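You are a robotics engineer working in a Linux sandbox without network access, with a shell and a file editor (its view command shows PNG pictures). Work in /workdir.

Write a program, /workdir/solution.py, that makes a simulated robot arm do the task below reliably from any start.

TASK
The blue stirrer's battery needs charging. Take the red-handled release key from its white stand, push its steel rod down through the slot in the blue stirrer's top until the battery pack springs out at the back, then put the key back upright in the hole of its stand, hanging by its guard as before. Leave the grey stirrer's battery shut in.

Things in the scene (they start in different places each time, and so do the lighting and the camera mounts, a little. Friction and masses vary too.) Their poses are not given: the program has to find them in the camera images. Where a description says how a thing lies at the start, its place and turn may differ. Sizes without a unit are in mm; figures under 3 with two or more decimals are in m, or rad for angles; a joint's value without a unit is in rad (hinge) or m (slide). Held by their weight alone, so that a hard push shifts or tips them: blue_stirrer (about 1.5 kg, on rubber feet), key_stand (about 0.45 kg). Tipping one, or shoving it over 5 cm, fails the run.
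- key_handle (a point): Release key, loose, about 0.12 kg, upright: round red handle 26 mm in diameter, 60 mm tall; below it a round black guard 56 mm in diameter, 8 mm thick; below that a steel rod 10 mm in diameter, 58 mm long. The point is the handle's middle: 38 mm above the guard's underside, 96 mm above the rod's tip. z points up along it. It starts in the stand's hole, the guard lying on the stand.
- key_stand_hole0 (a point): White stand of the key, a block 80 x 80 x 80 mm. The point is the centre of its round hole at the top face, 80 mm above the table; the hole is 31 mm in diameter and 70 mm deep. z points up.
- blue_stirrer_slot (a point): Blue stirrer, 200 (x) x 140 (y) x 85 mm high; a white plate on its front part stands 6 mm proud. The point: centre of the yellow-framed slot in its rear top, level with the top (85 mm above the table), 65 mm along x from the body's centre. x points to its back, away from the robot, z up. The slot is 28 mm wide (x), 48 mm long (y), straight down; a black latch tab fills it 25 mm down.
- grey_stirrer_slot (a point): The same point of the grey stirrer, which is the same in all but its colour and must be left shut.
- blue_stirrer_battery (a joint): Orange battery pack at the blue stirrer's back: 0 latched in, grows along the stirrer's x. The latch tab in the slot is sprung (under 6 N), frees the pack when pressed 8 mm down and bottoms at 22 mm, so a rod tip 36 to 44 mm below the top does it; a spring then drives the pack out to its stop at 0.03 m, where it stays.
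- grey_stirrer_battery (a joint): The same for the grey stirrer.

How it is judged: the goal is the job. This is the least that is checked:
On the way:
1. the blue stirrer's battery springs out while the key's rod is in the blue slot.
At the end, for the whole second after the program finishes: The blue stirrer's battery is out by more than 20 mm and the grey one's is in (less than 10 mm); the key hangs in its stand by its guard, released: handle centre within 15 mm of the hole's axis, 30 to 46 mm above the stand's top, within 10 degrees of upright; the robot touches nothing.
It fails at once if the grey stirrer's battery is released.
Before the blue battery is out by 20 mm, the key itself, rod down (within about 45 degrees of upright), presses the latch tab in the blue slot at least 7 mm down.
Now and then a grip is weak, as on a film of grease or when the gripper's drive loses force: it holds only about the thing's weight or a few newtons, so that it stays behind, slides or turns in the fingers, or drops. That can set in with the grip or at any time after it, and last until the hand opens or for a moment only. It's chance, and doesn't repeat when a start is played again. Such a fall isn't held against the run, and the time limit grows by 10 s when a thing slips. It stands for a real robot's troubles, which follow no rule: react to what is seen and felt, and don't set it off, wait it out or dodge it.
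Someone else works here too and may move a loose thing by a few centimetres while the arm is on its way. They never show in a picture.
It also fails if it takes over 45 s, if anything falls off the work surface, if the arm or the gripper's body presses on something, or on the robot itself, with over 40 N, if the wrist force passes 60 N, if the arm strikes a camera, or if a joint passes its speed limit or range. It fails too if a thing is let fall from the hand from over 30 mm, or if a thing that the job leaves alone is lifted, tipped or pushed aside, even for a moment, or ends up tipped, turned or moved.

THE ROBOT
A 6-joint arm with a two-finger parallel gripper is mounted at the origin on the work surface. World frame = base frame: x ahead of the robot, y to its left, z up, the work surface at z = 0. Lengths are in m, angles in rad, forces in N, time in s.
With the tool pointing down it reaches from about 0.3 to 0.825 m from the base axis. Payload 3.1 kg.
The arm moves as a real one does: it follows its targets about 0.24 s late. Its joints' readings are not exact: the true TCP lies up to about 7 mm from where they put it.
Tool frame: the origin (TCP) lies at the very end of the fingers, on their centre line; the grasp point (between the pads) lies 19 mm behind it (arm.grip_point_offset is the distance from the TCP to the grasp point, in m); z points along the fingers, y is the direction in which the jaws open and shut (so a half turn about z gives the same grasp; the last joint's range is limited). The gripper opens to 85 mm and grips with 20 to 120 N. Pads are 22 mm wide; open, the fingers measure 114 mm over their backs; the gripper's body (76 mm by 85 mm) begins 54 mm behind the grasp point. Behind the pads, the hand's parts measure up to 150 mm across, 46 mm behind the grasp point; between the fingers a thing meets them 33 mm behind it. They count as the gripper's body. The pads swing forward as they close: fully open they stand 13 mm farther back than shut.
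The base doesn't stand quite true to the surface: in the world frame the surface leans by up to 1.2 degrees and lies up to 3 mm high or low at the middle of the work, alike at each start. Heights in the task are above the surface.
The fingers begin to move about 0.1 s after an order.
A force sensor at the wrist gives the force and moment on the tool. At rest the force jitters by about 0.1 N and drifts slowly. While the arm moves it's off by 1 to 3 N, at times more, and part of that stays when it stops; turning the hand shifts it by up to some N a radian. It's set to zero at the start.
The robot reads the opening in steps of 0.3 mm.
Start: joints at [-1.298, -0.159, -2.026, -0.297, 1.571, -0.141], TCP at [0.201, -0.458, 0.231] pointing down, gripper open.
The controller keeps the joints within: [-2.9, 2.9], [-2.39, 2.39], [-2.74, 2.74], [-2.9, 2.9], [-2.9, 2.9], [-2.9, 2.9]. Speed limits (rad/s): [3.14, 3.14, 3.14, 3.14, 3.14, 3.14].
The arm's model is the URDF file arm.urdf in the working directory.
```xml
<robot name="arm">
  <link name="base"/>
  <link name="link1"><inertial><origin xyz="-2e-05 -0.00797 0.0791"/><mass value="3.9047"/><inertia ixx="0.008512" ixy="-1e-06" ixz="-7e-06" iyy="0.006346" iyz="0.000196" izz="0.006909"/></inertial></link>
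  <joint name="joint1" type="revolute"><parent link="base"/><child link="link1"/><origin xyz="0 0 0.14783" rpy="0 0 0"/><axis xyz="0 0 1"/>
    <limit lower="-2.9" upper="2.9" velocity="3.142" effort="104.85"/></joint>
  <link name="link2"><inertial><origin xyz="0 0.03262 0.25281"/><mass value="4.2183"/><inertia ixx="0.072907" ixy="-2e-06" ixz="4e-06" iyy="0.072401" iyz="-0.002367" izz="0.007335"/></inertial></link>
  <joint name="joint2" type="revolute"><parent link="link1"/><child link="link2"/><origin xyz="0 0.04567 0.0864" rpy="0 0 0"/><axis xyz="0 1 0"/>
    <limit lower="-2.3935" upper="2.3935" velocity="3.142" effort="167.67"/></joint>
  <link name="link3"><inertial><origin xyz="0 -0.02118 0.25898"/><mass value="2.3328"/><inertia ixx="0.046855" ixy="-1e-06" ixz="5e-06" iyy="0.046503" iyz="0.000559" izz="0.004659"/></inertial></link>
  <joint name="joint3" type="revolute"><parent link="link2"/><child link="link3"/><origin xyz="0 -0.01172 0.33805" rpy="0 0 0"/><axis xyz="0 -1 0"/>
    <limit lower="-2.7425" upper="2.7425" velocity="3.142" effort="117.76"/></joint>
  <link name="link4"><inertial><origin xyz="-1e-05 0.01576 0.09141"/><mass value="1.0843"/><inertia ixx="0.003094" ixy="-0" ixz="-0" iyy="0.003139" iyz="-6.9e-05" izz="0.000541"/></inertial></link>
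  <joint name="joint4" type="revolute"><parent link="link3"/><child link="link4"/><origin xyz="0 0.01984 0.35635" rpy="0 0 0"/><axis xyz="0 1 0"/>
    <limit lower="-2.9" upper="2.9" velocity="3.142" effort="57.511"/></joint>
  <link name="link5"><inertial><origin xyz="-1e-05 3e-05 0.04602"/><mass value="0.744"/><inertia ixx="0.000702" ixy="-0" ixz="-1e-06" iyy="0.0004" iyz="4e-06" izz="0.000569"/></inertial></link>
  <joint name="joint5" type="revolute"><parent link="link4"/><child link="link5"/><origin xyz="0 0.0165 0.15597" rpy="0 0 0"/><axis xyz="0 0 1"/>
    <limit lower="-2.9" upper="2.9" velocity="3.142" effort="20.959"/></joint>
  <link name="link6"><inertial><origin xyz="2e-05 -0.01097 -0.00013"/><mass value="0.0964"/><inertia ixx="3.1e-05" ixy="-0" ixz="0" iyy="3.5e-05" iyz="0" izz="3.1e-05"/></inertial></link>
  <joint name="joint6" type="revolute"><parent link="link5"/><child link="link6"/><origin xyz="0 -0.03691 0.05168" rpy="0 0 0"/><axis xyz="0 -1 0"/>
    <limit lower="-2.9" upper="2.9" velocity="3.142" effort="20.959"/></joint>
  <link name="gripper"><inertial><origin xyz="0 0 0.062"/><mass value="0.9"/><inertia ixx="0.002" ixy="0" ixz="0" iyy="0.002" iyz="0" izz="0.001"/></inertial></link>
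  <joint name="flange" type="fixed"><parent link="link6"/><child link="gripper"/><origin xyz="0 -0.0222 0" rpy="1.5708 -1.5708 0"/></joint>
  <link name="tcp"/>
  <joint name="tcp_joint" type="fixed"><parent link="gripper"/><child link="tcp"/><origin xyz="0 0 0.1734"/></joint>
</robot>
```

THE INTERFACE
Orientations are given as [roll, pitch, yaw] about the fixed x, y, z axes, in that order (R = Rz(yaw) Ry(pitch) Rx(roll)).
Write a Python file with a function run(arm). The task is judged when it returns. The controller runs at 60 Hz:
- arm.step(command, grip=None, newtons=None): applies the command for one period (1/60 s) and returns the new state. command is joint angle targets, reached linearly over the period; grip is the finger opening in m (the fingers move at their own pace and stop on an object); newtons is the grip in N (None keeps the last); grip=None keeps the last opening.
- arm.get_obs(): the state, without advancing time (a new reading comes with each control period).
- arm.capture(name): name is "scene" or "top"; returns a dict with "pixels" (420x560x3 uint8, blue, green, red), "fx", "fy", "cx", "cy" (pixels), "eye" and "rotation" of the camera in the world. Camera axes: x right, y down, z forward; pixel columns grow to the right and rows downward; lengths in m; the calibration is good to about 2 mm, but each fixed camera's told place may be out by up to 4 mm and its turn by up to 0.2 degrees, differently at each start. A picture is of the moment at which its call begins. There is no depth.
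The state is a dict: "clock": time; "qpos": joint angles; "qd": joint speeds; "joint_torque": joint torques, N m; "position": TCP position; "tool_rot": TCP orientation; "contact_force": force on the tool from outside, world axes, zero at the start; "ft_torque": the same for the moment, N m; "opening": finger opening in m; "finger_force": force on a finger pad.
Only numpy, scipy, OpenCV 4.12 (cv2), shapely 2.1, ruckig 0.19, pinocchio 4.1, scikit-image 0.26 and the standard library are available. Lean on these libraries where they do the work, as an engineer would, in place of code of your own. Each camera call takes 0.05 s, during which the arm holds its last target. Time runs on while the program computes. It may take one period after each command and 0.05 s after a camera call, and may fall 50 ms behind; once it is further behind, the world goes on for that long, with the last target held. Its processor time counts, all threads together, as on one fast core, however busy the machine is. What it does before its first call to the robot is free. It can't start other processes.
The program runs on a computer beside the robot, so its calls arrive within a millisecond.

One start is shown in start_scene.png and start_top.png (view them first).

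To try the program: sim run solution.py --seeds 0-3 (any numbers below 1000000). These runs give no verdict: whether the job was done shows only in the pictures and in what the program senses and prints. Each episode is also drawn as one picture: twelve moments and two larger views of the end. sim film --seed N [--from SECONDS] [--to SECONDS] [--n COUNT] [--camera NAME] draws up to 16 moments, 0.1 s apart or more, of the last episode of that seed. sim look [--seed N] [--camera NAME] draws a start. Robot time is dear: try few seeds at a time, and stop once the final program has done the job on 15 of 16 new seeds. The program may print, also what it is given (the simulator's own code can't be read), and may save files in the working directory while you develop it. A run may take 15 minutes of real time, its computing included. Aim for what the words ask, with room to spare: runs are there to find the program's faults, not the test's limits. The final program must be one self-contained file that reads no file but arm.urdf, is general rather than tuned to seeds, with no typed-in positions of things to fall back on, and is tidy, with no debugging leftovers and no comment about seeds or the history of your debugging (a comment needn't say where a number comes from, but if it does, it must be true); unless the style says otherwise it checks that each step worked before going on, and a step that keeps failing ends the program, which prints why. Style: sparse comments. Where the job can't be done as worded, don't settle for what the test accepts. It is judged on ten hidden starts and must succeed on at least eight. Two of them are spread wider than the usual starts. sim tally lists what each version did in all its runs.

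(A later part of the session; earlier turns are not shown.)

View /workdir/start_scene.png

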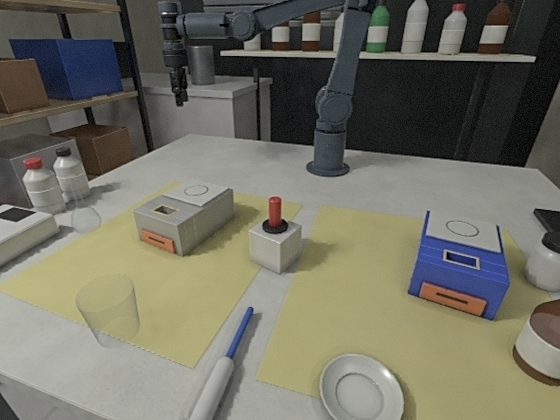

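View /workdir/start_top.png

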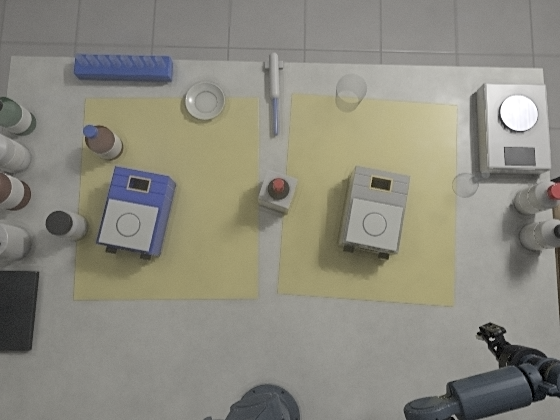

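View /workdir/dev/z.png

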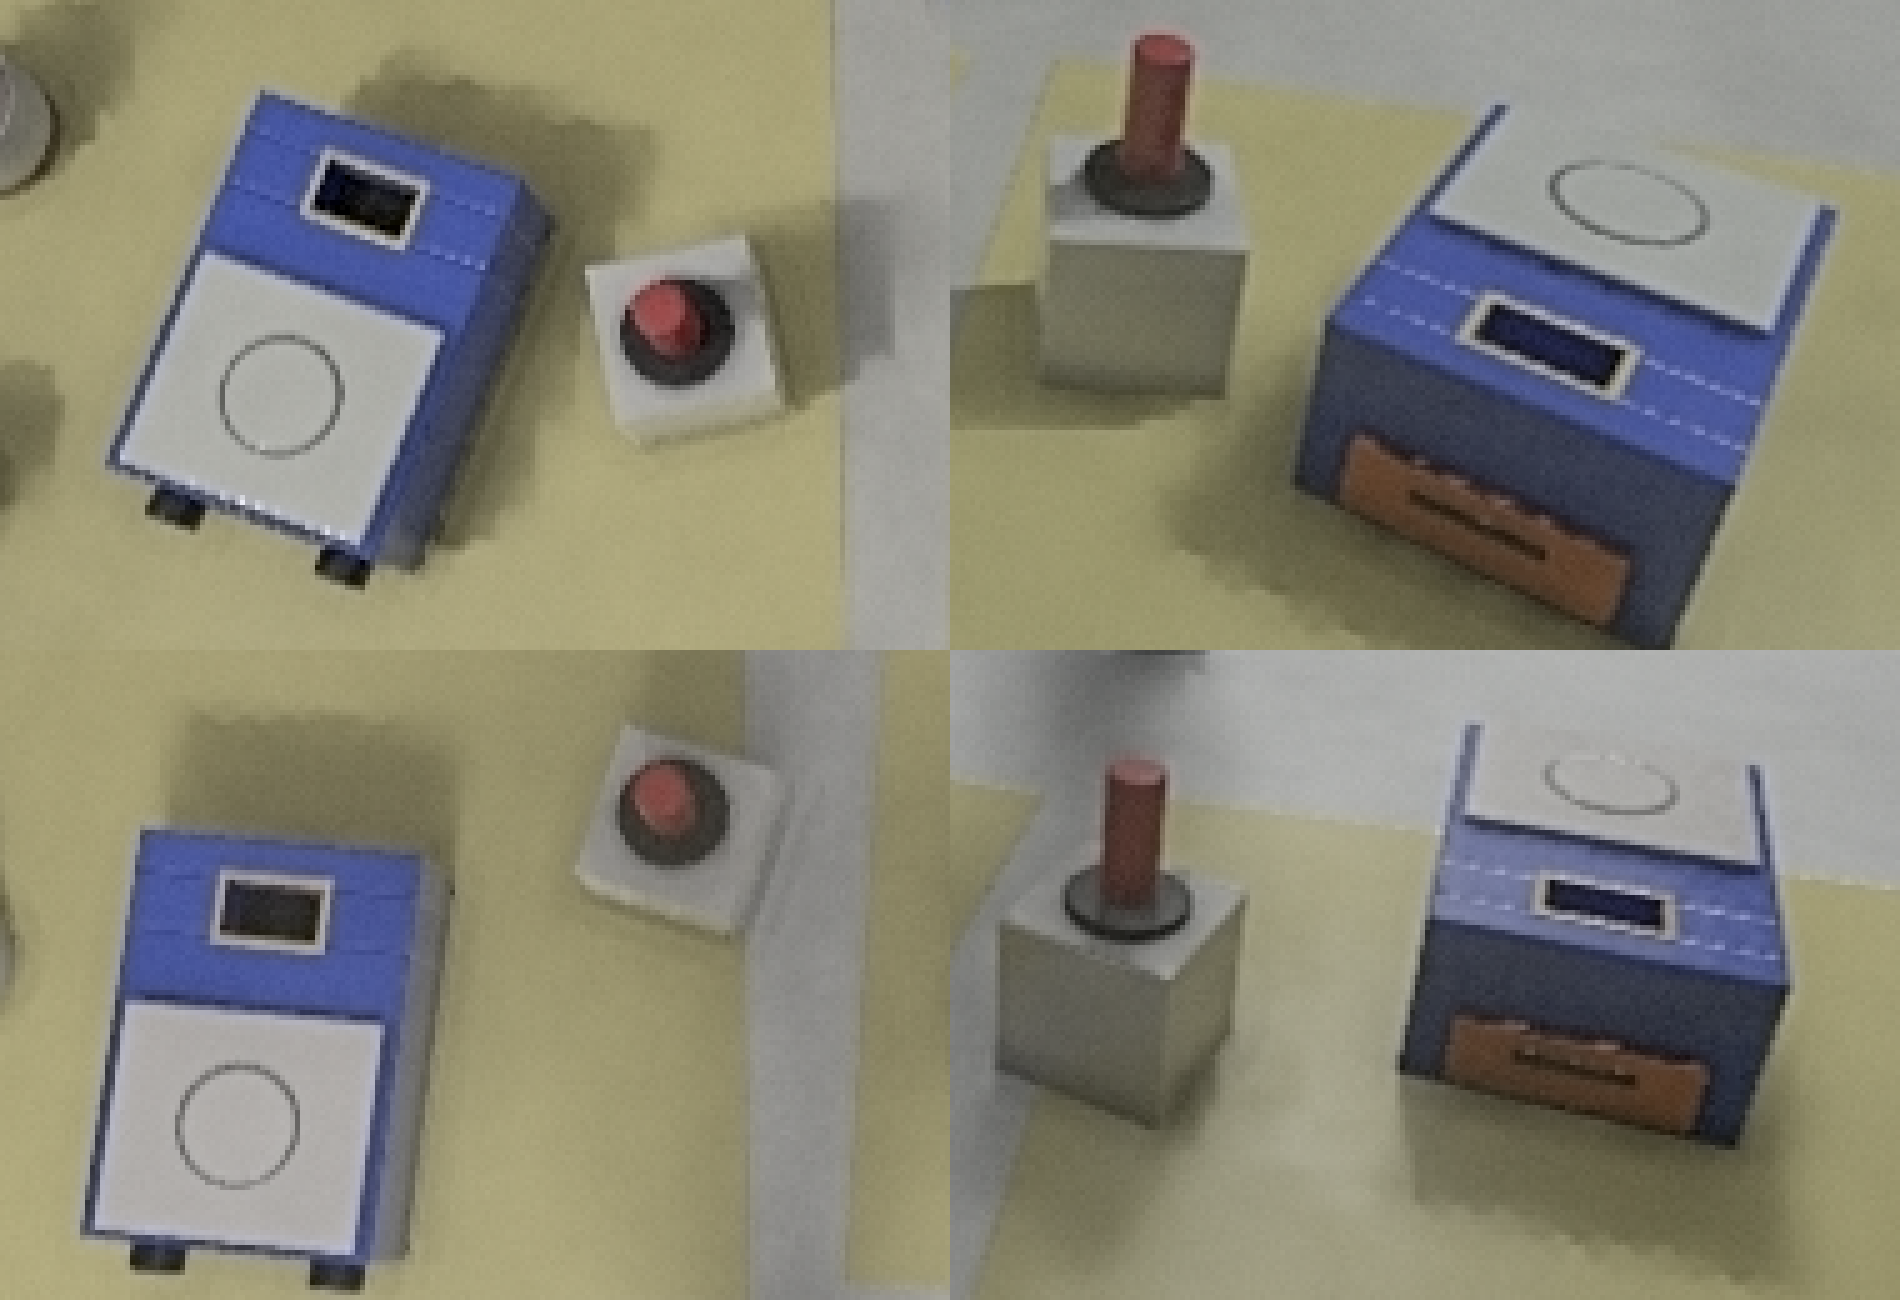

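```bash
cd /workdir; cat > dev/v0.py <<'E'
import cv2, numpy as np
from scipy.spatial.transform import Rotation as Rot
cv2.setNumThreads(1)
class View:
    def __init__(s, shot):
        s.img=shot['pixels'].astype(np.float32)
        s.K=np.array([[shot['fx'],0,shot['cx']],[0,shot['fy'],shot['cy']],[0,0,1]])
        s.eye=np.array(shot['eye']); s.P=s.K@Rot.from_euler('xyz',shot['rotation']).as_matrix().T
    def project(s,p):
        h=(p-s.eye)@s.P.T; return h[...,:2]/h[...,2:]
    def ray(s,uv):
        d=np.linalg.solve(s.P,[*uv,1]); return d/np.linalg.norm(d)
    def at(s,uv,z):
        d=s.ray(uv); return s.eye+d*(z-s.eye[2])/d[2]
    def flat(s,c,n,res=.001):
        H=s.P@np.column_stack([[res,0,0],[0,res,0],c-[n*res,n*res,0]-s.eye])
        return cv2.warpPerspective(s.img,H,(2*n+1,2*n+1),flags=cv2.INTER_LINEAR|cv2.WARP_INVERSE_MAP)
def blobs(m,a):
    n,l,st,c=cv2.connectedComponentsWithStats(m.astype(np.uint8)); return [c[i] for i in range(1,n) if st[i,4]>=a]
def tri(vs,ps):
    A=[np.eye(3)-np.outer(d,d) for d in [(p-v.eye)/np.linalg.norm(p-v.eye) for v,p in zip(vs,ps)]]
    x=np.linalg.solve(sum(A),sum(a@v.eye for a,v in zip(A,vs)))
    return x,A[0]@(x-vs[0].eye)*2
def red(v):
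    b,g,r=cv2.split(v.img); return (r>1.5*g)&(r-g>25)&(g-b<.25*(r-g))
def key0(t,s):
    c=[tri((t,s),(t.at(a,.1),s.eye+s.ray(b))) for a in blobs(red(t),30) for b in blobs(red(s),60)]
    return min(c,key=lambda c:np.linalg.norm(c[1])+abs(c[0][2]-.118)+max(0,np.hypot(*c[0][:2])-.8))
def slot_t(yaw):
    g=np.arange(-36,37.); X,Y=np.meshgrid(g,g)
    d=np.maximum(abs(X*np.cos(yaw)+Y*np.sin(yaw))-14,abs(Y*np.cos(yaw)-X*np.sin(yaw))-24)
    return np.dstack([np.interp(d,[-1,1,3,5],c) for c in zip((40,25,25),(140,170,175),(140,170,175),(170,90,75))]).astype(np.float32)
def slot(v,c,yaws,n=130):
    f=v.flat(c,n); best=(-1,)
    for y in yaws:
        _,m,_,l=cv2.minMaxLoc(cv2.matchTemplate(f,slot_t(y),cv2.TM_CCOEFF_NORMED))
        if m>best[0]: best=(m,c+np.array([l[0]+36-n,l[1]+36-n,0])*.001,y)
    return best
def slot0(t,s):
    b,g,r=cv2.split(t.img)
    m,p,y=max((slot(t,t.at(c,.085),np.radians(np.arange(-60,61,10))) for c in blobs((b>1.4*r)&(b-r>30),400)),key=lambda x:x[0])
    m,p,y=slot(t,p,y+np.radians(np.arange(-8,9,1)),45)
    m2,p2,y2=slot(s,p,y+np.radians(np.arange(-8,9,1)),70)
    return tri((t,s),(p,p2)),m,m2,y,y2
if __name__=='__main__':
    import glob,pickle,os,time
    np.set_printoptions(precision=1,suppress=True,linewidth=200)
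    P=[]
    for f in sorted(glob.glob('dev/cap_*.pkl'),key=os.path.getmtime):
        d=pickle.load(open(f,'rb')); t,s=View(d['top'][0]),View(d['scene'][0]); t0=time.time()
        k=key0(t,s); (p,r),*o=slot0(t,s)
        print(k[0]*1e3,k[1]*1e3,p*1e3,r*1e3,np.round(o,2).tolist(),round(time.time()-t0,2), np.std(d['top'][0]['pixels']*1.-d['top'][1]['pixels']).round(1))
        P.append(p)
    P=np.array(P);A=np.c_[P[:,:2]-[.55,0],np.ones(len(P))];x=np.linalg.lstsq(A,P[:,2],rcond=None)[0];print(x*1e3,(A@x-P[:,2])*1e3)
E
python dev/v0.py
```

```text
[445.6  76.  115.5] [ 1.1 -8.6 -0.7] [ 656.2 -174.4   81.9] [ 4.2 -8.3  2.3] [0.87, 0.82, 0.31, 0.3] 0.45 2.7
[533.2 112.7 143. ] [-0.3  2.1  0.2] [602.8 267.5  90. ] [-0.  -1.1 -0.3] [0.89, 0.88, -0.33, -0.35] 0.42 2.6
[577.5 -32.6 116.1] [-2.1  6.9 -0.6] [630.6 193.8  84.8] [-0.1  1.9  0.3] [0.89, 0.84, -0.28, -0.3] 0.47 2.6
[536.2 -21.8 116.9] [-1.2  4.6 -0.2] [ 538.9 -241.1   84.5] [-1.5  3.  -0.8] [0.9, 0.72, 0.05, 0.07] 0.3 2.6
[528.1  81.5 135.8] [-0.1  0.6  0. ] [ 663.5 -239.9   85.9] [ 2.  -3.4  1.2] [0.88, 0.84, -0.16, -0.17] 0.49 2.6
[ 566.6 -682.4  141.5] [ 0.4 -0.4  0.3] [485.7 265.1  82.2] [0.  0.1 0. ] [0.89, 0.84, -0.09, -0.1] 0.28 2.6
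[535.2  47.9 118.4] [-0.8  4.6  0.2] [ 548.5 -195.4   88.1] [-2.   4.1 -1. ] [0.9, 0.73, -0.19, -0.19] 0.29 2.5
[ 565.6 -672.3  147. ] [ 5.  -4.4  3.6] [696.8 108.   86.5] [ 0.3 -1.5 -0.1] [0.86, 0.76, -0.3, -0.3] 0.29 2.6
[ 564.6 -676.7  142.3] [-2.7  2.4 -1.9] [614.4 234.3  82.3] [-0.   2.8  0.6] [0.87, 0.87, -0.24, -0.24] 0.29 2.6
[464.8 -69.5 123.8] [-1.3  3.9 -0.3] [ 647.7 -245.    87.7] [-2.3  3.8 -1.4] [0.87, 0.82, 0.19, 0.19] 0.29 2.6
[ 565.2 -690.2  137.9] [-2.5  2.3 -1.9] [523.1 312.1  79.4] [0.1 1.  0.3] [0.88, 0.75, 0.21, 0.19] 0.28 3.3
[616.6  37.9 113.4] [ 0.6 -2.   0. ] [549.7 259.3  80.5] [ 0.  -1.  -0.2] [0.87, 0.82, -0.33, -0.33] 0.28 2.6
[619.3  71.3 115.9] [ 0.8 -4.  -0.1] [ 610.  -215.4   83.4] [ 0.6 -1.2  0.4] [0.89, 0.81, -0.23, -0.24] 0.3 2.6
[486.4  18.1 120.3] [-0.1  0.5  0. ] [ 485.5 -194.9   88.8] [-0.9  2.1 -0.4] [0.88, 0.72, -0.17, -0.17] 0.3 2.6
[555.5 -35.6 118.3] [ 0.9 -3.2  0.2] [ 657.9 -167.2   82.8] [ 0.7 -1.5  0.4] [0.89, 0.8, 0.26, 0.28] 0.3 2.6
[536.4 -97.7 117.8] [ 0.7 -2.   0.3] [598.2 352.4  81. ] [-0.6 -3.2 -1.2] [0.87, 0.77, -0.31, -0.31] 0.3 2.5
[ 1.5 -5.4 84.4] [ 3.6 -7.  -1.4  1.2 -0.   0.6 -2.6 -2.5  1.  -1.8  3.3  2.5  2.3 -3.4  2.6  1.6]
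```

```bash
cd /workdir; sed '/^if __name__/,$d' dev/v0.py > dev/ex.py; cat >> dev/ex.py <<'E'
import pinocchio as pin, pickle
M=pin.buildModelFromUrdf('arm.urdf');Dt=M.createData();F=M.getFrameId('tcp')
def fk(q):
    pin.framesForwardKinematics(M,Dt,q);return Dt.oMf[F].translation.copy(),Dt.oMf[F].rotation.copy()
def ik(p,R,q):
    for _ in range(5):
        a,B=fk(q);e=np.r_[p-a,pin.log3(R@B.T)]
        J=pin.computeFrameJacobian(M,Dt,q,F,pin.LOCAL_WORLD_ALIGNED);q=q+np.linalg.solve(J,e)
    return q
def down(y): return Rot.from_euler('xyz',[np.pi,0,y]).as_matrix()
def run(arm):
    L=[];S={}
    st={'q':np.array([-1.298, -0.159, -2.026, -0.297, 1.571, -0.141])}
    def step(q,**k):
        o=arm.step(q,**k);st['q']=q;L.append((q,fk(q)[0],o));return o
    def wait(t,**k):
        for _ in range(int(t*60)): step(st['q'],**k)
    def move(p,R,T):
        a,B=fk(st['q']);w=pin.log3(R@B.T)
        for u in np.linspace(0,1,int(T*60))[1:]:
            s=u**3*(10-15*u+6*u*u);step(ik(a+(p-a)*s,pin.exp3(w*s)@B,st['q']))
        wait(.6)
    def snap(n):
        S[n]=(arm.capture('top'),arm.capture('scene'),arm.get_obs());o=S[n][2]
        print(n,round(o['clock'],2),np.round((o['position']-fk(st['q'])[0])*1e3,1),o['contact_force'].round(2),o['opening'],o['finger_force'])
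        pickle.dump((L,S),open('dev/ex_%.3f.pkl'%S['0'][0]['eye'][0],'wb'))
    snap('0');t,s=View(S['0'][0]),View(S['0'][1])
    k=key0(t,s)[0];p=slot0(t,s)[0][0];Z=np.array([0,0,1.])
    y=np.arctan2(*(s.eye-k)[1::-1])
    move(k+Z*.06,down(y),1.6);snap('hover')
    move(k-Z*.012,down(y),.8);snap('at')
    wait(1,grip=0,newtons=60);snap('grip')
    move(k+Z*.075,down(y),.8);snap('up')
    move(k+Z*.075,down(y+1.57),1.3);snap('up90')
    move(k+Z*.075,down(y-1.57),2.4);snap('up-90')
    move(p+Z*.11,down(y),1.5);snap('slot')
    move(p+Z*.044,down(y),2);snap('in')
    move(p+Z*.11,down(y),.8);snap('out')
    move(k+Z*.075,down(y),1.2);snap('back')
    move(k-Z*.014,down(y),2);snap('seat')
    wait(.8,grip=.085);move(k+Z*.08,down(y),.8);snap('end')
E
sim run dev/ex.py --seeds 2-3; python -c "import matplotlib"
```

```text
seed 2: ran (26.52 s, 0.5 s of it while the program computed)
  peaks (forces smoothed over 0.04 s; joint_speed as a share of its limit): {'wrist_N': 25.59, 'joint_speed': 0.75}; upsets: ['blue_stirrer was moved 19 mm at 14.9 s']
  printed:
    0 0.1 [-1.9  3.5 -5.6] [ 0.07 -0.1  -0.28] 0.08526 0.0
    hover 2.6 [-0.2 -0.2 -0.1] [-0.14  0.19 -0.09] 0.08526 0.0
    at 4.08 [ 0.1 -0.   0.2] [0.08 0.13 0.26] 0.08526 0.0
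    grip 5.18 [ 0.2 -0.6  0.4] [0.36 0.07 1.57] 0.024650000000000002 59.09073293209076
    up 6.67 [-0.2 -0.1 -0.4] [-0.47  0.2  -1.54] 0.024650000000000002 58.84199559688568
    up90 8.65 [-0.  -0.  -0.1] [-0.32  0.07 -1.61] 0.024650000000000002 58.832446932792664
    up-90 11.73 [-0.1 -0.1 -0.1] [-0.05 -0.53 -1.42] 0.024650000000000002 58.835660219192505
    slot 13.92 [-0.1  0.4  0.1] [ 0.33  0.48 -1.5 ] 0.024650000000000002 58.99446487426758
    in 16.6 [ 2.5 -3.   2.5] [ 6.01 -2.23  3.89] 0.024650000000000002 59.763550758361816
    out 18.08 [-0.4  1.  -0.4] [ 0.15  0.45 -1.27] 0.024650000000000002 59.405184388160706
    back 20.02 [0.  0.2 0. ] [ 0.04  0.53 -1.22] 0.024650000000000002 59.49614882469177
    seat 22.77 [ 1.4 -0.   2.3] [-2.29  0.19  7.9 ] 0.024650000000000002 60.470123291015625
    end 25.12 [-0.2  0.1 -0.4] [-0.01  0.33 -0.21] 0.08497 0.0
seed 3: stopped at 21.81 s: the force at the wrist passed 60 N (21.81 s, 0.33 s of it while the program computed)
  peaks (forces smoothed over 0.04 s; joint_speed as a share of its limit): {'wrist_N': 60.6, 'joint_speed': 0.74}; upsets: ['blue_stirrer was moved 25 mm at 1.1 s']
  printed:
    0 0.1 [-1.9  3.5 -5.6] [-0.17 -0.04 -0.07] 0.08526 0.0
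    hover 2.56 [-0.2 -0.1 -0.1] [-0.52 -0.18 -0.4 ] 0.08526 0.0
    at 4.04 [ 0.2 -0.   0.3] [-0.34 -0.12 -0.11] 0.08526 0.0
    grip 5.14 [ 0.2 -0.1  0.2] [-0.41 -0.01 -0.33] 0.02581 4.7336310893297195
    up 6.62 [-0.2 -0.  -0.4] [-0.56  0.2  -0.28] 0.0 0.0
    up90 8.61 [-0.  -0.1 -0.1] [-0.39 -0.75 -0.9 ] 0.0 0.0
    up-90 11.69 [-0. -0. -0.] [-0.26  0.01 -0.81] 0.0 0.0
    slot 13.88 [-0.2 -0.4  0.2] [-0.57 -0.21 -0.46] 0.0 0.0
    in 16.56 [0.1 0.3 0. ] [-0.86 -0.21 -0.27] 0.0 0.0
    out 18.09 [ 0.1  0.4 -0.2] [-0.26  0.07 -0.26] 0.0 0.0
    back 20.02 [-0.  -0.2 -0. ] [-0.18  0.15 -0.02] 0.0 0.0
seed 2 drawn, picture: /workdir/pics/film_18_2.png
seed 3 drawn, picture: /workdir/pics/film_18_3.png
2 run
Traceback (most recent call last):
  File "<string>", line 1, in <module>
    import matplotlib
ModuleNotFoundError: No module named 'matplotlib'
```

View /workdir/pics/film_18_2.png

```bash
cd /workdir; ls dev; cat > dev/a.py <<'E'
import pickle,numpy as np,cv2,sys
sys.path.insert(0,'dev');from v0 import View
np.set_printoptions(precision=1,suppress=True,linewidth=200)
L,S=pickle.load(open('dev/ex_0.326.pkl','rb'))
T=[]
for n,c in [('hover',1),('at',1),('grip',1),('up',1),('up90',1),('up-90',1),('slot',1),('in',1),('out',1),('back',1),('hover',0),('up',0),('slot',0),('out',0),('end',1)]:
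    v=View(S[n][c]);u=v.project(S[n][2]['position']-[0,0,.05])
    T.append(cv2.putText(cv2.resize(cv2.getRectSubPix(S[n][c]['pixels'],(101,131) if c else (202,262),tuple(u.round())),(404,524),interpolation=cv2.INTER_CUBIC),n,(5,20),0,.7,(0,255,0),2))
cv2.imwrite('dev/z.png',np.vstack([np.hstack(T[i:i+5]) for i in (0,5,10)]))
for q,p,o in L[::5]:
    if 1<o['clock']<6.6 or 14.5<o['clock']<16.6 or 21.3<o['clock']<23.8: print('%.2f'%o['clock'],p*1e3,o['position']*1e3,o['contact_force'],'%.1f %.1f'%(o['opening']*1e3,o['finger_force']),o['ft_torque']*1e3)
L,S=pickle.load(open('dev/ex_0.340.pkl','rb'))
for q,p,o in L[::5]:
    if 4.4<o['clock']<6.4 : print('%.2f'%o['clock'],p*1e3,o['position']*1e3,o['contact_force'],'%.1f %.1f'%(o['opening']*1e3,o['finger_force']))
E
python dev/a.py
```

View /workdir/dev/z.png

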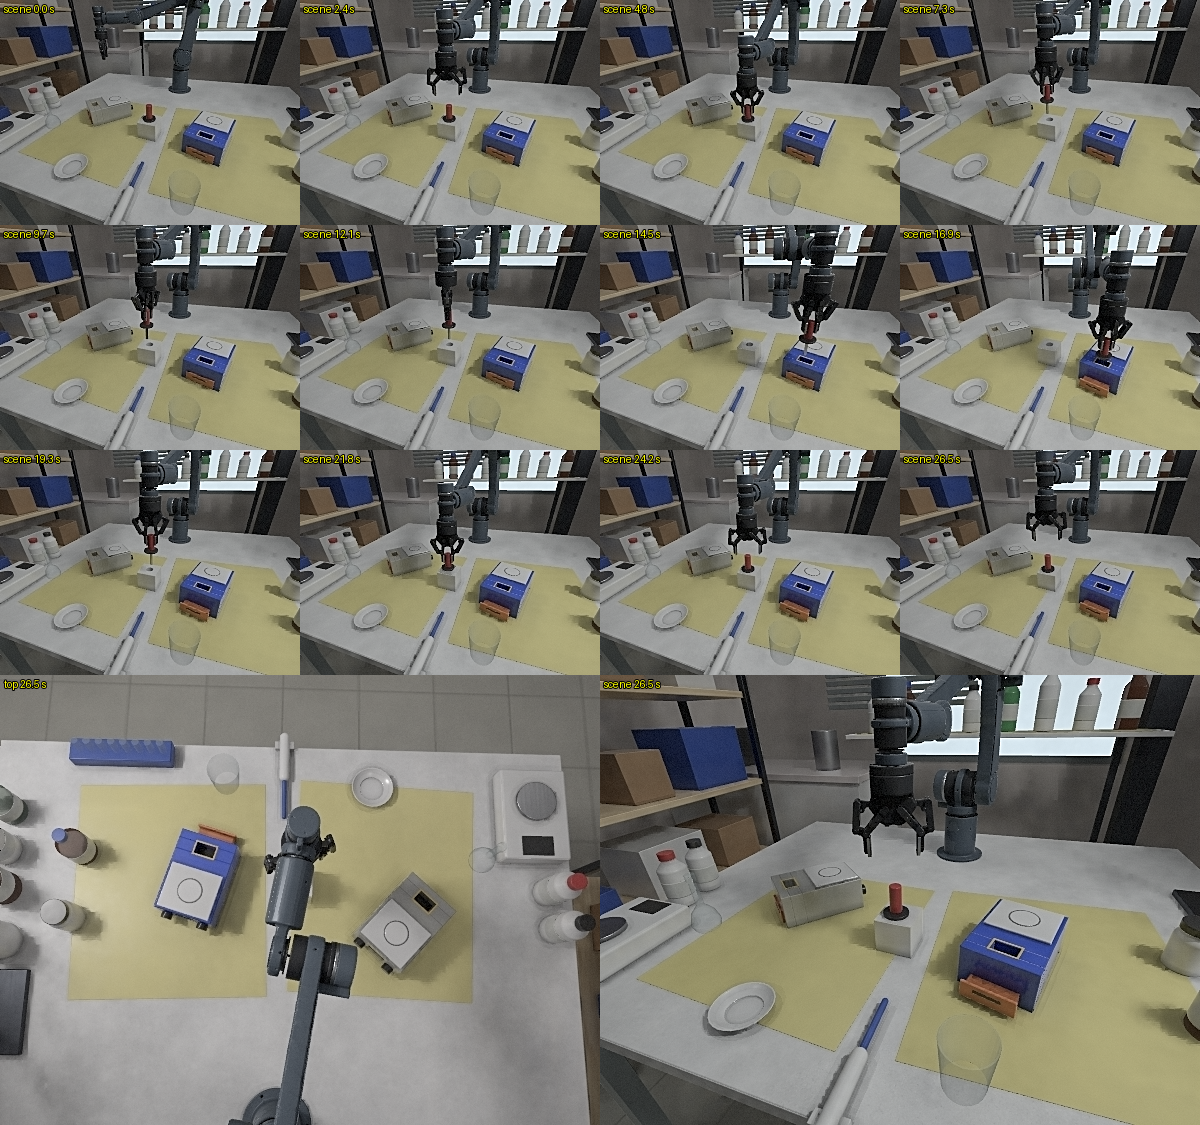

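```text
cap.py
cap_0.31551.pkl
cap_0.31602.pkl
cap_0.31816.pkl
cap_0.32220.pkl
cap_0.32397.pkl
cap_0.32498.pkl
cap_0.32556.pkl
cap_0.32669.pkl
cap_0.33180.pkl
cap_0.33535.pkl
cap_0.33986.pkl
cap_0.34631.pkl
cap_0.34729.pkl
cap_0.35097.pkl
cap_0.35264.pkl
cap_0.35445.pkl
ex.py
ex_0.326.pkl
ex_0.340.pkl
m_scene.png
m_top.png
v0.py
z.png
zoom.py
1.08 [ 378.2 -257.8  205.6] [ 292.  -360.2  219.1] [-0.1 -1.7 -0.2] 85.3 0.0 [-29.9  41.2   3.1]
1.17 [ 415.2 -216.   200.2] [ 323.8 -327.   214.7] [-0.9 -1.1  0.4] 85.3 0.0 [-18.9  28.4  -3.4]
1.25 [ 451.1 -175.4  194.9] [ 358.1 -290.8  211.6] [ 0.  -0.6 -0.2] 85.3 0.0 [  4.4 -15.5  -5.1]
1.33 [ 484.3 -137.9  190. ] [ 392.2 -251.7  205.1] [ 0.2 -1.1 -1.7] 85.3 0.0 [20.8 13.5  1.3]
1.42 [ 513.5 -105.   185.7] [ 425.3 -211.8  197.5] [ 1.1 -1.  -3.3] 85.3 0.0 [23.5 -8.9  3.2]
1.50 [537.5 -77.8 182.2] [ 458.7 -173.4  193.7] [ 1.3 -0.6 -1. ] 85.3 0.0 [ 19.7 -32.6   1.5]
1.58 [555.7 -57.2 179.5] [ 489.4 -134.6  189.6] [ 1.1  4.7 -0.3] 85.3 0.0 [ 253.6 -113.6   -1.3]
1.67 [568.  -43.4 177.7] [ 514.2 -104.6  185.8] [-0.4  1.  -0.8] 85.3 0.0 [ 30.8 -42.8  -6.4]
1.75 [574.7 -35.7 176.7] [534.4 -78.8 182.4] [ 0.7  0.3 -0.5] 85.3 0.0 [ 76.6 -55.2  -4.1]
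1.83 [577.2 -32.9 176.4] [549.6 -59.  179.6] [ 1.4  1.  -0.7] 85.3 0.0 [ 64.4 -52.   -1.2]
1.92 [577.5 -32.6 176.3] [559.9 -45.2 177.6] [-0.2  0.9  0.6] 85.3 0.0 [ 49.6 -34.2   4.4]
2.00 [577.5 -32.6 176.3] [567.  -37.5 176.8] [-0.4  1.4 -0.5] 85.3 0.0 [ 35.8 -33.2   3.7]
2.08 [577.5 -32.6 176.3] [571.6 -34.1 176.8] [ 0.1  0.6 -0.1] 85.3 0.0 [ 23.  -20.8   3.3]
2.17 [577.5 -32.6 176.3] [574.1 -33.  176.5] [-0.1  0.2  0.2] 85.3 0.0 [14.4 -6.5 -8.5]
2.25 [577.5 -32.6 176.3] [575.6 -32.7 176.3] [-0.7  0.3  0.1] 85.3 0.0 [ 7.7 -7.  -2.4]
2.33 [577.5 -32.6 176.3] [576.4 -32.7 176.3] [-0.4  0.5  0.4] 85.3 0.0 [ 6.3 -0.5 -6.3]
2.42 [577.5 -32.6 176.3] [576.8 -32.8 176.3] [-0.4  0.4  0.1] 85.3 0.0 [7.6 1.2 3.1]
2.50 [577.5 -32.6 176.3] [577.1 -32.8 176.3] [-0.3  0.4 -0.2] 85.3 0.0 [15.7  1.1  5.3]
2.68 [577.5 -32.6 175.6] [577.4 -32.7 176.3] [-0.4  0.5 -0.1] 85.3 0.0 [-2.5  2.1 -7.5]
2.77 [577.5 -32.6 171.4] [577.5 -32.7 176.2] [-0.1  0.4  0. ] 85.3 0.0 [6.  7.2 1.6]
2.85 [577.5 -32.6 162.7] [578.3 -32.8 176. ] [-0.6  0.5 -0.1] 85.3 0.0 [ 4.3 15.7 -8.6]
2.93 [577.5 -32.6 150.2] [580.4 -33.1 175.3] [0.1 0.6 0.4] 85.3 0.0 [ 10.2 -23.8  -8.5]
3.02 [577.5 -32.6 136. ] [580.7 -33.2 169. ] [0.1 0.1 0.7] 85.3 0.0 [ 3.4 -2.3 -5.1]
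3.10 [577.5 -32.6 122.6] [579.8 -33.  157.8] [-0.1  0.7 -0.3] 85.3 0.0 [ 6.9 13.6  4.3]
3.18 [577.5 -32.6 112.2] [579.9 -33.1 146.2] [0.2 0.  0.5] 85.3 0.0 [ 3.3  7.8 -1.2]
3.27 [577.5 -32.6 106.2] [579.8 -33.  134.2] [-0.3  0.  -0.2] 85.3 0.0 [-2.9  3.6 -3.5]
3.35 [577.5 -32.6 104.4] [579.6 -33.  123.8] [ 0.5 -0.2  0.1] 85.3 0.0 [12.3  8.6  1.3]
3.43 [577.5 -32.6 104.3] [579.2 -32.9 116. ] [-0.2  0.6 -0.3] 85.3 0.0 [ 3.3 -3.1 -7.7]
3.52 [577.5 -32.6 104.3] [578.7 -32.9 110.9] [ 0.5  0.6 -0. ] 85.3 0.0 [ 3.4 14.1 -0.2]
3.60 [577.5 -32.6 104.3] [578.4 -32.8 108.1] [-0.   0.3  0.4] 85.3 0.0 [5.4 3.2 0.7]
3.68 [577.5 -32.6 104.3] [578.2 -32.7 106.6] [-0.3 -0.2  0.2] 85.3 0.0 [ 7.1 10.4  0.9]
3.77 [577.5 -32.6 104.3] [578.  -32.7 105.7] [-0.5  0.5  0.2] 85.3 0.0 [3.8 2.4 3.6]
3.85 [577.5 -32.6 104.3] [577.8 -32.7 105.2] [-0.2  0.5  0.5] 85.3 0.0 [3.4 4.8 5.5]
3.93 [577.5 -32.6 104.3] [577.8 -32.7 104.9] [-0.1  0.4  0.2] 85.3 0.0 [-2.1  4.6  1.9]
4.12 [577.5 -32.6 104.3] [577.6 -32.7 104.6] [-0.1  0.2  0.3] 85.3 0.0 [ 6.1  6.4 -0.6]
4.20 [577.5 -32.6 104.3] [577.6 -32.6 104.5] [-0.1  0.2  0.4] 84.1 0.0 [ 6.4 -4.5 -4.9]
4.28 [577.5 -32.6 104.3] [577.6 -32.6 104.4] [0.2 0.3 0.5] 73.1 0.0 [-1.8  5.3  0.3]
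4.37 [577.5 -32.6 104.3] [577.5 -32.6 104.4] [0.2 0.1 0.3] 61.5 0.0 [ 3.8  8.8 -5.8]
4.45 [577.5 -32.6 104.3] [577.5 -32.6 104.4] [0.2 0.3 0.5] 49.0 0.0 [-4.   5.2  3.6]
4.53 [577.5 -32.6 104.3] [577.5 -32.6 104.4] [0.2 0.5 0.5] 36.2 0.0 [-1.  12.2  0.2]
4.62 [577.5 -32.6 104.3] [577.8 -32.7 104.8] [ 1.5  1.5 -0.6] 24.7 58.9 [180.6 -93.4   7.9]
4.70 [577.5 -32.6 104.3] [577.7 -33.2 104.7] [-0.   0.   1.2] 24.7 59.1 [57.   0.7  1.3]
4.78 [577.5 -32.6 104.3] [577.7 -33.2 104.7] [0.4 0.1 1.8] 24.7 59.1 [ 53.6 -28.1  -0.7]
4.87 [577.5 -32.6 104.3] [577.8 -33.2 104.7] [0.3 0.1 1.8] 24.7 59.1 [53.8  2.6  3.8]
4.95 [577.5 -32.6 104.3] [577.8 -33.2 104.7] [0.2 0.3 1.7] 24.7 59.1 [43.8 -4.2  4.2]
5.03 [577.5 -32.6 104.3] [577.7 -33.2 104.7] [-0.1  0.2  1.5] 24.7 59.1 [ 32.  -11.7   0. ]
5.22 [577.5 -32.6 104.4] [577.7 -33.2 104.7] [-0.1  0.1  1.7] 24.7 59.1 [ 38.4 -14.2  -1.2]
5.30 [577.5 -32.6 106.6] [577.7 -33.2 104.7] [0.3 0.2 1.7] 24.7 59.1 [36.9 -6.7  3.8]
5.38 [577.5 -32.6 113.8] [577.8 -33.2 104.7] [ 0.3 -0.   1.6] 24.7 59.1 [39.9 -9.9  1.1]
5.47 [577.5 -32.6 126.4] [577.1 -33.1 104.6] [ 1.7 -0.3  3.6] 24.7 59.2 [  15.9 -280.1  -16. ]
5.55 [577.5 -32.6 142.6] [573.5 -32.8 105.4] [-0.9  0.4 -3. ] 24.7 58.9 [30.7 50.5  5.9]
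5.63 [577.5 -32.6 159.8] [573.4 -33.  114.3] [-0.4  0.5 -2. ] 24.7 58.9 [ 10.2 -12.4   2.6]
5.72 [577.5 -32.6 174.9] [574.5 -33.2 127.9] [ 0.4  0.  -1.2] 24.7 58.9 [  8.2 -25.4  -1.5]
5.80 [577.5 -32.6 185.4] [575.  -33.1 142.2] [ 0.1  0.2 -1.6] 24.7 58.9 [ 12.9 -11.6  -9. ]
5.88 [577.5 -32.6 190.4] [575.5 -33.2 156.2] [ 0.4 -0.5 -1.1] 24.7 58.9 [  7.3 -16.9  -3.7]
5.97 [577.5 -32.6 191.3] [575.8 -33.2 167.8] [-0.6  0.6 -0.8] 24.7 58.9 [ 1.3 -8.9  0.2]
6.05 [577.5 -32.6 191.3] [575.7 -33.2 175.8] [-1.   0.5 -0.6] 24.7 58.9 [ 4.   6.2 -4.5]
6.13 [577.5 -32.6 191.3] [576.1 -33.  181.7] [-0.1  0.1 -1.1] 24.7 58.9 [ 12.3 -10.3  -0.5]
6.22 [577.5 -32.6 191.3] [576.5 -32.9 185.6] [ 0.2  0.1 -1.2] 24.7 58.9 [ 6.3 -2.   8. ]
6.30 [577.5 -32.6 191.3] [576.8 -32.8 187.7] [ 0.5 -0.1 -1.6] 24.7 58.9 [18.4  2.9  0.7]
6.38 [577.5 -32.6 191.3] [577.  -32.7 189.1] [-0.2  0.3 -1.5] 24.7 58.8 [12.8 -2.4 -0.5]
6.47 [577.5 -32.6 191.3] [577.1 -32.7 190. ] [-0.3  0.4 -1.4] 24.7 58.8 [15.8 -3.6 -3.9]
6.55 [577.5 -32.6 191.3] [577.2 -32.6 190.5] [-0.1  0.3 -1.6] 24.7 58.8 [ 9.  -2.8  5.9]
14.53 [630.6 193.8 183.1] [632.3 194.3 193.5] [-0.1  0.5 -1. ] 24.7 59.0 [ 16.  -34.4  -2.2]
14.62 [630.6 193.8 179. ] [632.1 194.3 190.6] [-0.3  0.7 -0.9] 24.7 59.0 [10.7 10.3 -1.1]
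14.70 [630.6 193.8 174.5] [631.4 194.2 186.4] [ 0.   0.2 -1.2] 24.7 59.0 [ 6.3 13.7  0.4]
14.78 [630.6 193.8 169.5] [631.2 194.1 182.2] [-0.5  0.4 -1.1] 24.7 59.0 [ 1.4 -7.8 -9.5]
14.87 [630.6 193.8 164.4] [630.9 194.1 177.7] [ 0.1  0.3 -1.2] 24.7 59.0 [-2.8  9.5  0.7]
14.95 [630.6 193.8 159.2] [630.8 194.  173. ] [-0.4  0.2 -1.1] 24.7 59.0 [ 2.4  2.7 -8.6]
15.03 [630.6 193.8 154.1] [630.7 194.  168. ] [-0.4  0.  -1.1] 24.7 59.0 [ 4.   2.6 -5.5]
15.12 [630.6 193.8 149.2] [632.1 194.3 166. ] [-4.3 -0.3 12.1] 24.7 60.2 [-185.3 1032.6  -16.2]
15.20 [630.6 193.8 144.7] [634.1 194.8 165.4] [-7.3 -0.3 23.9] 24.7 61.6 [-280.6 2171.8  -11.2]
15.28 [630.6 193.8 140.6] [634.6 194.8 161.3] [0.7 1.7 4.3] 24.7 59.4 [  37.1 -186.4   -0.9]
15.37 [630.6 193.8 137. ] [632.6 189.8 149.7] [ 4.1  1.1 -0.7] 24.7 59.5 [  -15.2 -1168.6    19.3]
15.45 [630.6 193.8 134.2] [633.  185.1 144. ] [ 0.8 -3.4 -0.9] 24.7 59.4 [-311.5  -92.9   -7.3]
15.53 [630.6 193.8 131.9] [632.8 187.6 140.8] [ 1.8 -1.2  1.3] 24.7 59.6 [-480.9 -636.    14.8]
15.62 [630.6 193.8 130.4] [632.9 188.5 138.3] [ 3.5 -1.9  2.2] 24.7 59.7 [-537.5 -906.2   22.2]
15.70 [630.6 193.8 129.4] [633.  189.6 136.2] [ 4.9 -2.5  3.5] 24.7 59.8 [ -716.1 -1206.2    18.3]
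15.78 [630.6 193.8 129. ] [633.  190.4 134.5] [ 5.6 -2.2  3.8] 24.7 59.9 [ -729.  -1434.5    16.9]
15.87 [630.6 193.8 128.8] [633.  190.7 133.3] [ 5.5 -1.3  3.3] 24.7 59.9 [ -593.  -1420.3    25.5]
15.95 [630.6 193.8 128.8] [633.1 190.7 132.3] [ 6.4 -2.1  3.4] 24.7 59.7 [ -638.  -1595.5    19.1]
16.03 [630.6 193.8 128.8] [633.1 190.8 131.8] [ 6.  -2.2  3.8] 24.7 59.7 [ -651.5 -1544.9    12.7]
16.12 [630.6 193.8 128.8] [633.1 190.7 131.5] [ 6.  -2.2  4. ] 24.7 59.7 [ -671.9 -1538.9    21.5]
16.20 [630.6 193.8 128.8] [633.1 190.8 131.3] [ 6.  -2.   3.9] 24.7 59.8 [ -677.2 -1541.7    24.3]
16.28 [630.6 193.8 128.8] [633.1 190.8 131.3] [ 6.3 -2.1  3.4] 24.7 59.8 [ -674.9 -1526.3    21.4]
16.37 [630.6 193.8 128.8] [633.1 190.8 131.3] [ 6.1 -2.3  3.9] 24.7 59.8 [ -669.2 -1512.     19.4]
16.45 [630.6 193.8 128.8] [633.1 190.7 131.3] [ 6.  -2.3  3.8] 24.7 59.8 [ -681.3 -1494.9    17.7]
21.37 [577.5 -32.6 123.7] [577.6 -32.6 141.5] [-0.4  0.6 -1.4] 24.7 59.5 [ 2.4 -4.9 -0.6]
21.45 [577.5 -32.6 118.2] [577.6 -32.6 134.9] [-0.6  0.1 -1.1] 24.7 59.5 [ 6.8 -6.8 -2.2]
21.53 [577.5 -32.6 113.4] [577.6 -32.6 128.6] [ 0.   0.4 -1.3] 24.7 59.5 [-1.5  4.  -0.8]
21.62 [577.5 -32.6 109.5] [577.6 -32.6 122.9] [-0.3  0.5 -1.5] 24.7 59.5 [ 3.7 -3.6 -6.4]
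21.70 [577.5 -32.6 106.5] [577.6 -32.6 117.8] [-0.3  0.1 -0.8] 24.7 59.5 [ 2.8 -1.  -3.9]
21.78 [577.5 -32.6 104.4] [577.6 -32.6 113.4] [-0.1 -0.  -1.4] 24.7 59.5 [7.1 5.8 3.1]
21.87 [577.5 -32.6 103.1] [577.5 -32.6 109.8] [ 0.2 -0.3 -1.3] 24.7 59.5 [ 9.4  4.1 -3.9]
21.95 [577.5 -32.6 102.5] [577.5 -32.6 107.1] [ 0.2  0.  -1.4] 24.7 59.5 [ 5.2  8.5 -4.9]
22.03 [577.5 -32.6 102.3] [577.5 -32.6 105.2] [ 0.   0.2 -1.3] 24.7 59.5 [ 6.6 -0.4 -3. ]
22.12 [577.5 -32.6 102.3] [578.  -32.7 104.7] [-0.7  0.5  2.5] 24.7 59.9 [ 97.7 244.9  13.9]
22.20 [577.5 -32.6 102.3] [578.4 -32.7 104.6] [-1.8  0.8  5.2] 24.7 60.2 [136.4 439.1  21.8]
22.28 [577.5 -32.6 102.3] [578.7 -32.7 104.7] [-2.1  0.8  7.2] 24.7 60.4 [164.7 549.4  19.7]
22.37 [577.5 -32.6 102.3] [578.8 -32.6 104.7] [-2.1  0.6  7.5] 24.7 60.4 [173.  597.3  18.9]
22.45 [577.5 -32.6 102.3] [578.9 -32.6 104.6] [-2.1  0.8  7.7] 24.7 60.4 [176.5 612.8  14.6]
22.53 [577.5 -32.6 102.3] [578.9 -32.7 104.7] [-2.2  0.3  7.6] 24.7 60.5 [181.  621.1  16.4]
22.62 [577.5 -32.6 102.3] [578.9 -32.6 104.6] [-2.1  0.3  7.8] 24.7 60.5 [175.6 625.3  14.7]
22.87 [577.5 -32.6 102.3] [579.  -32.6 104.7] [-2.2  0.4  7.9] 24.7 60.5 [193.6 656.1  21.2]
22.95 [577.5 -32.6 102.3] [578.9 -32.6 104.5] [0.7 0.3 1.9] 26.1 1.5 [-51.3 -78.3  17.6]
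23.03 [577.5 -32.6 102.3] [577.7 -32.5 102.4] [-0.2  0.4 -0.3] 38.0 0.0 [11.6 18.7  1.4]
23.12 [577.5 -32.6 102.3] [577.7 -32.5 102.5] [-0.3  0.1  0.4] 50.5 0.0 [-1.6  0.7 -3.1]
23.20 [577.5 -32.6 102.3] [577.7 -32.4 102.4] [-0.   0.4  0.5] 62.6 0.0 [-0.7  3.2  1.4]
23.28 [577.5 -32.6 102.3] [577.7 -32.4 102.3] [-0.4  0.3  0.6] 74.2 0.0 [-1.6  6.4 -2.4]
23.37 [577.5 -32.6 102.3] [577.7 -32.4 102.4] [-0.2  0.6  1. ] 84.4 0.0 [-0.   2.2 -3.9]
23.45 [577.5 -32.6 102.3] [577.7 -32.4 102.4] [-0.3  0.3  0.3] 85.0 0.0 [-4.2  3.1 -1.6]
23.53 [577.5 -32.6 102.3] [577.7 -32.5 102.3] [0.  0.2 0.4] 85.0 0.0 [-3.9  8.  -3.6]
23.62 [577.5 -32.6 102.3] [577.7 -32.4 102.4] [-0.2  0.3  0.4] 85.0 0.0 [ 4.6  7.3 -3.5]
23.70 [577.5 -32.6 102.8] [577.7 -32.4 102.4] [-0.3  0.3  0.6] 85.0 0.0 [-0.6 -0.3 -7.7]
23.78 [577.5 -32.6 107.2] [577.7 -32.5 102.4] [-0.3  0.2  0.5] 85.0 0.0 [ -0.8  -3.6 -10.4]
4.41 [536.2 -21.8 104.9] [536.2 -21.8 104.9] [-0.7  0.1 -0.3] 49.0 0.0
4.49 [536.2 -21.8 104.9] [536.2 -21.7 104.9] [-0.1  1.5  1. ] 36.2 0.8
4.58 [536.2 -21.8 104.9] [536.5 -21.9 105.3] [ 0.2  0.7 -1.5] 24.7 58.9
4.66 [536.2 -21.8 104.9] [536.4 -22.  105.2] [-0.5  0.1  0.8] 24.7 59.1
4.74 [536.2 -21.8 104.9] [536.4 -22.  105.2] [-0.3 -0.   1.2] 24.7 59.1
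4.83 [536.2 -21.8 104.9] [536.4 -21.9 105.2] [-0.3  0.2 -0.3] 24.9 45.2
4.91 [536.2 -21.8 104.9] [536.3 -21.9 105. ] [-0.6  0.3 -0.5] 25.8 5.5
4.99 [536.2 -21.8 104.9] [536.3 -21.9 105. ] [-0.7  0.1 -0.4] 25.8 4.8
5.17 [536.2 -21.8 104.9] [536.3 -21.9 105. ] [-0.5 -0.1 -0.5] 25.8 4.7
5.26 [536.2 -21.8 107.2] [536.3 -21.9 105. ] [-0.4  0.  -0.4] 25.8 4.7
5.34 [536.2 -21.8 114.4] [536.3 -21.9 105. ] [-0.5  0.1 -0.6] 25.8 4.7
5.42 [536.2 -21.8 126.9] [535.2 -21.9 104.7] [-0.  -0.  -0.1] 25.8 4.7
5.51 [536.2 -21.8 143.2] [532.2 -22.  106.6] [-0.8 -0.2 -3. ] 25.8 4.7
5.59 [536.2 -21.8 160.3] [532.9 -22.1 116.6] [-0.3  0.2 -1.3] 25.8 3.5
5.67 [536.2 -21.8 175.4] [533.7 -22.2 129.6] [-0.2 -0.2 -0.2] 25.8 2.5
5.76 [536.2 -21.8 185.9] [534.2 -22.3 143.9] [-0.3  0.2 -0.2] 24.9 4.0
5.84 [536.2 -21.8 191. ] [534.8 -22.4 158.1] [-1.1 -0.6 -0.1] 11.6 0.0
5.92 [536.2 -21.8 191.9] [535.  -22.4 169.6] [-1.1  0.5  0. ] 0.3 0.0
6.01 [536.2 -21.8 191.9] [534.9 -22.4 177.5] [-1.   0.  -0.5] 0.0 0.0
6.09 [536.2 -21.8 191.9] [535.1 -22.4 182.9] [-0.6 -0.3 -0.1] 0.0 0.0
6.17 [536.2 -21.8 191.9] [535.4 -22.  186.5] [-0.5 -0.4 -0. ] 0.0 0.0
6.26 [536.2 -21.8 191.9] [535.5 -21.9 188.6] [-0.2  0.1 -0.1] 0.0 0.0
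6.34 [536.2 -21.8 191.9] [535.7 -21.8 189.8] [-0.4 -0.2 -0.4] 0.0 0.0
```

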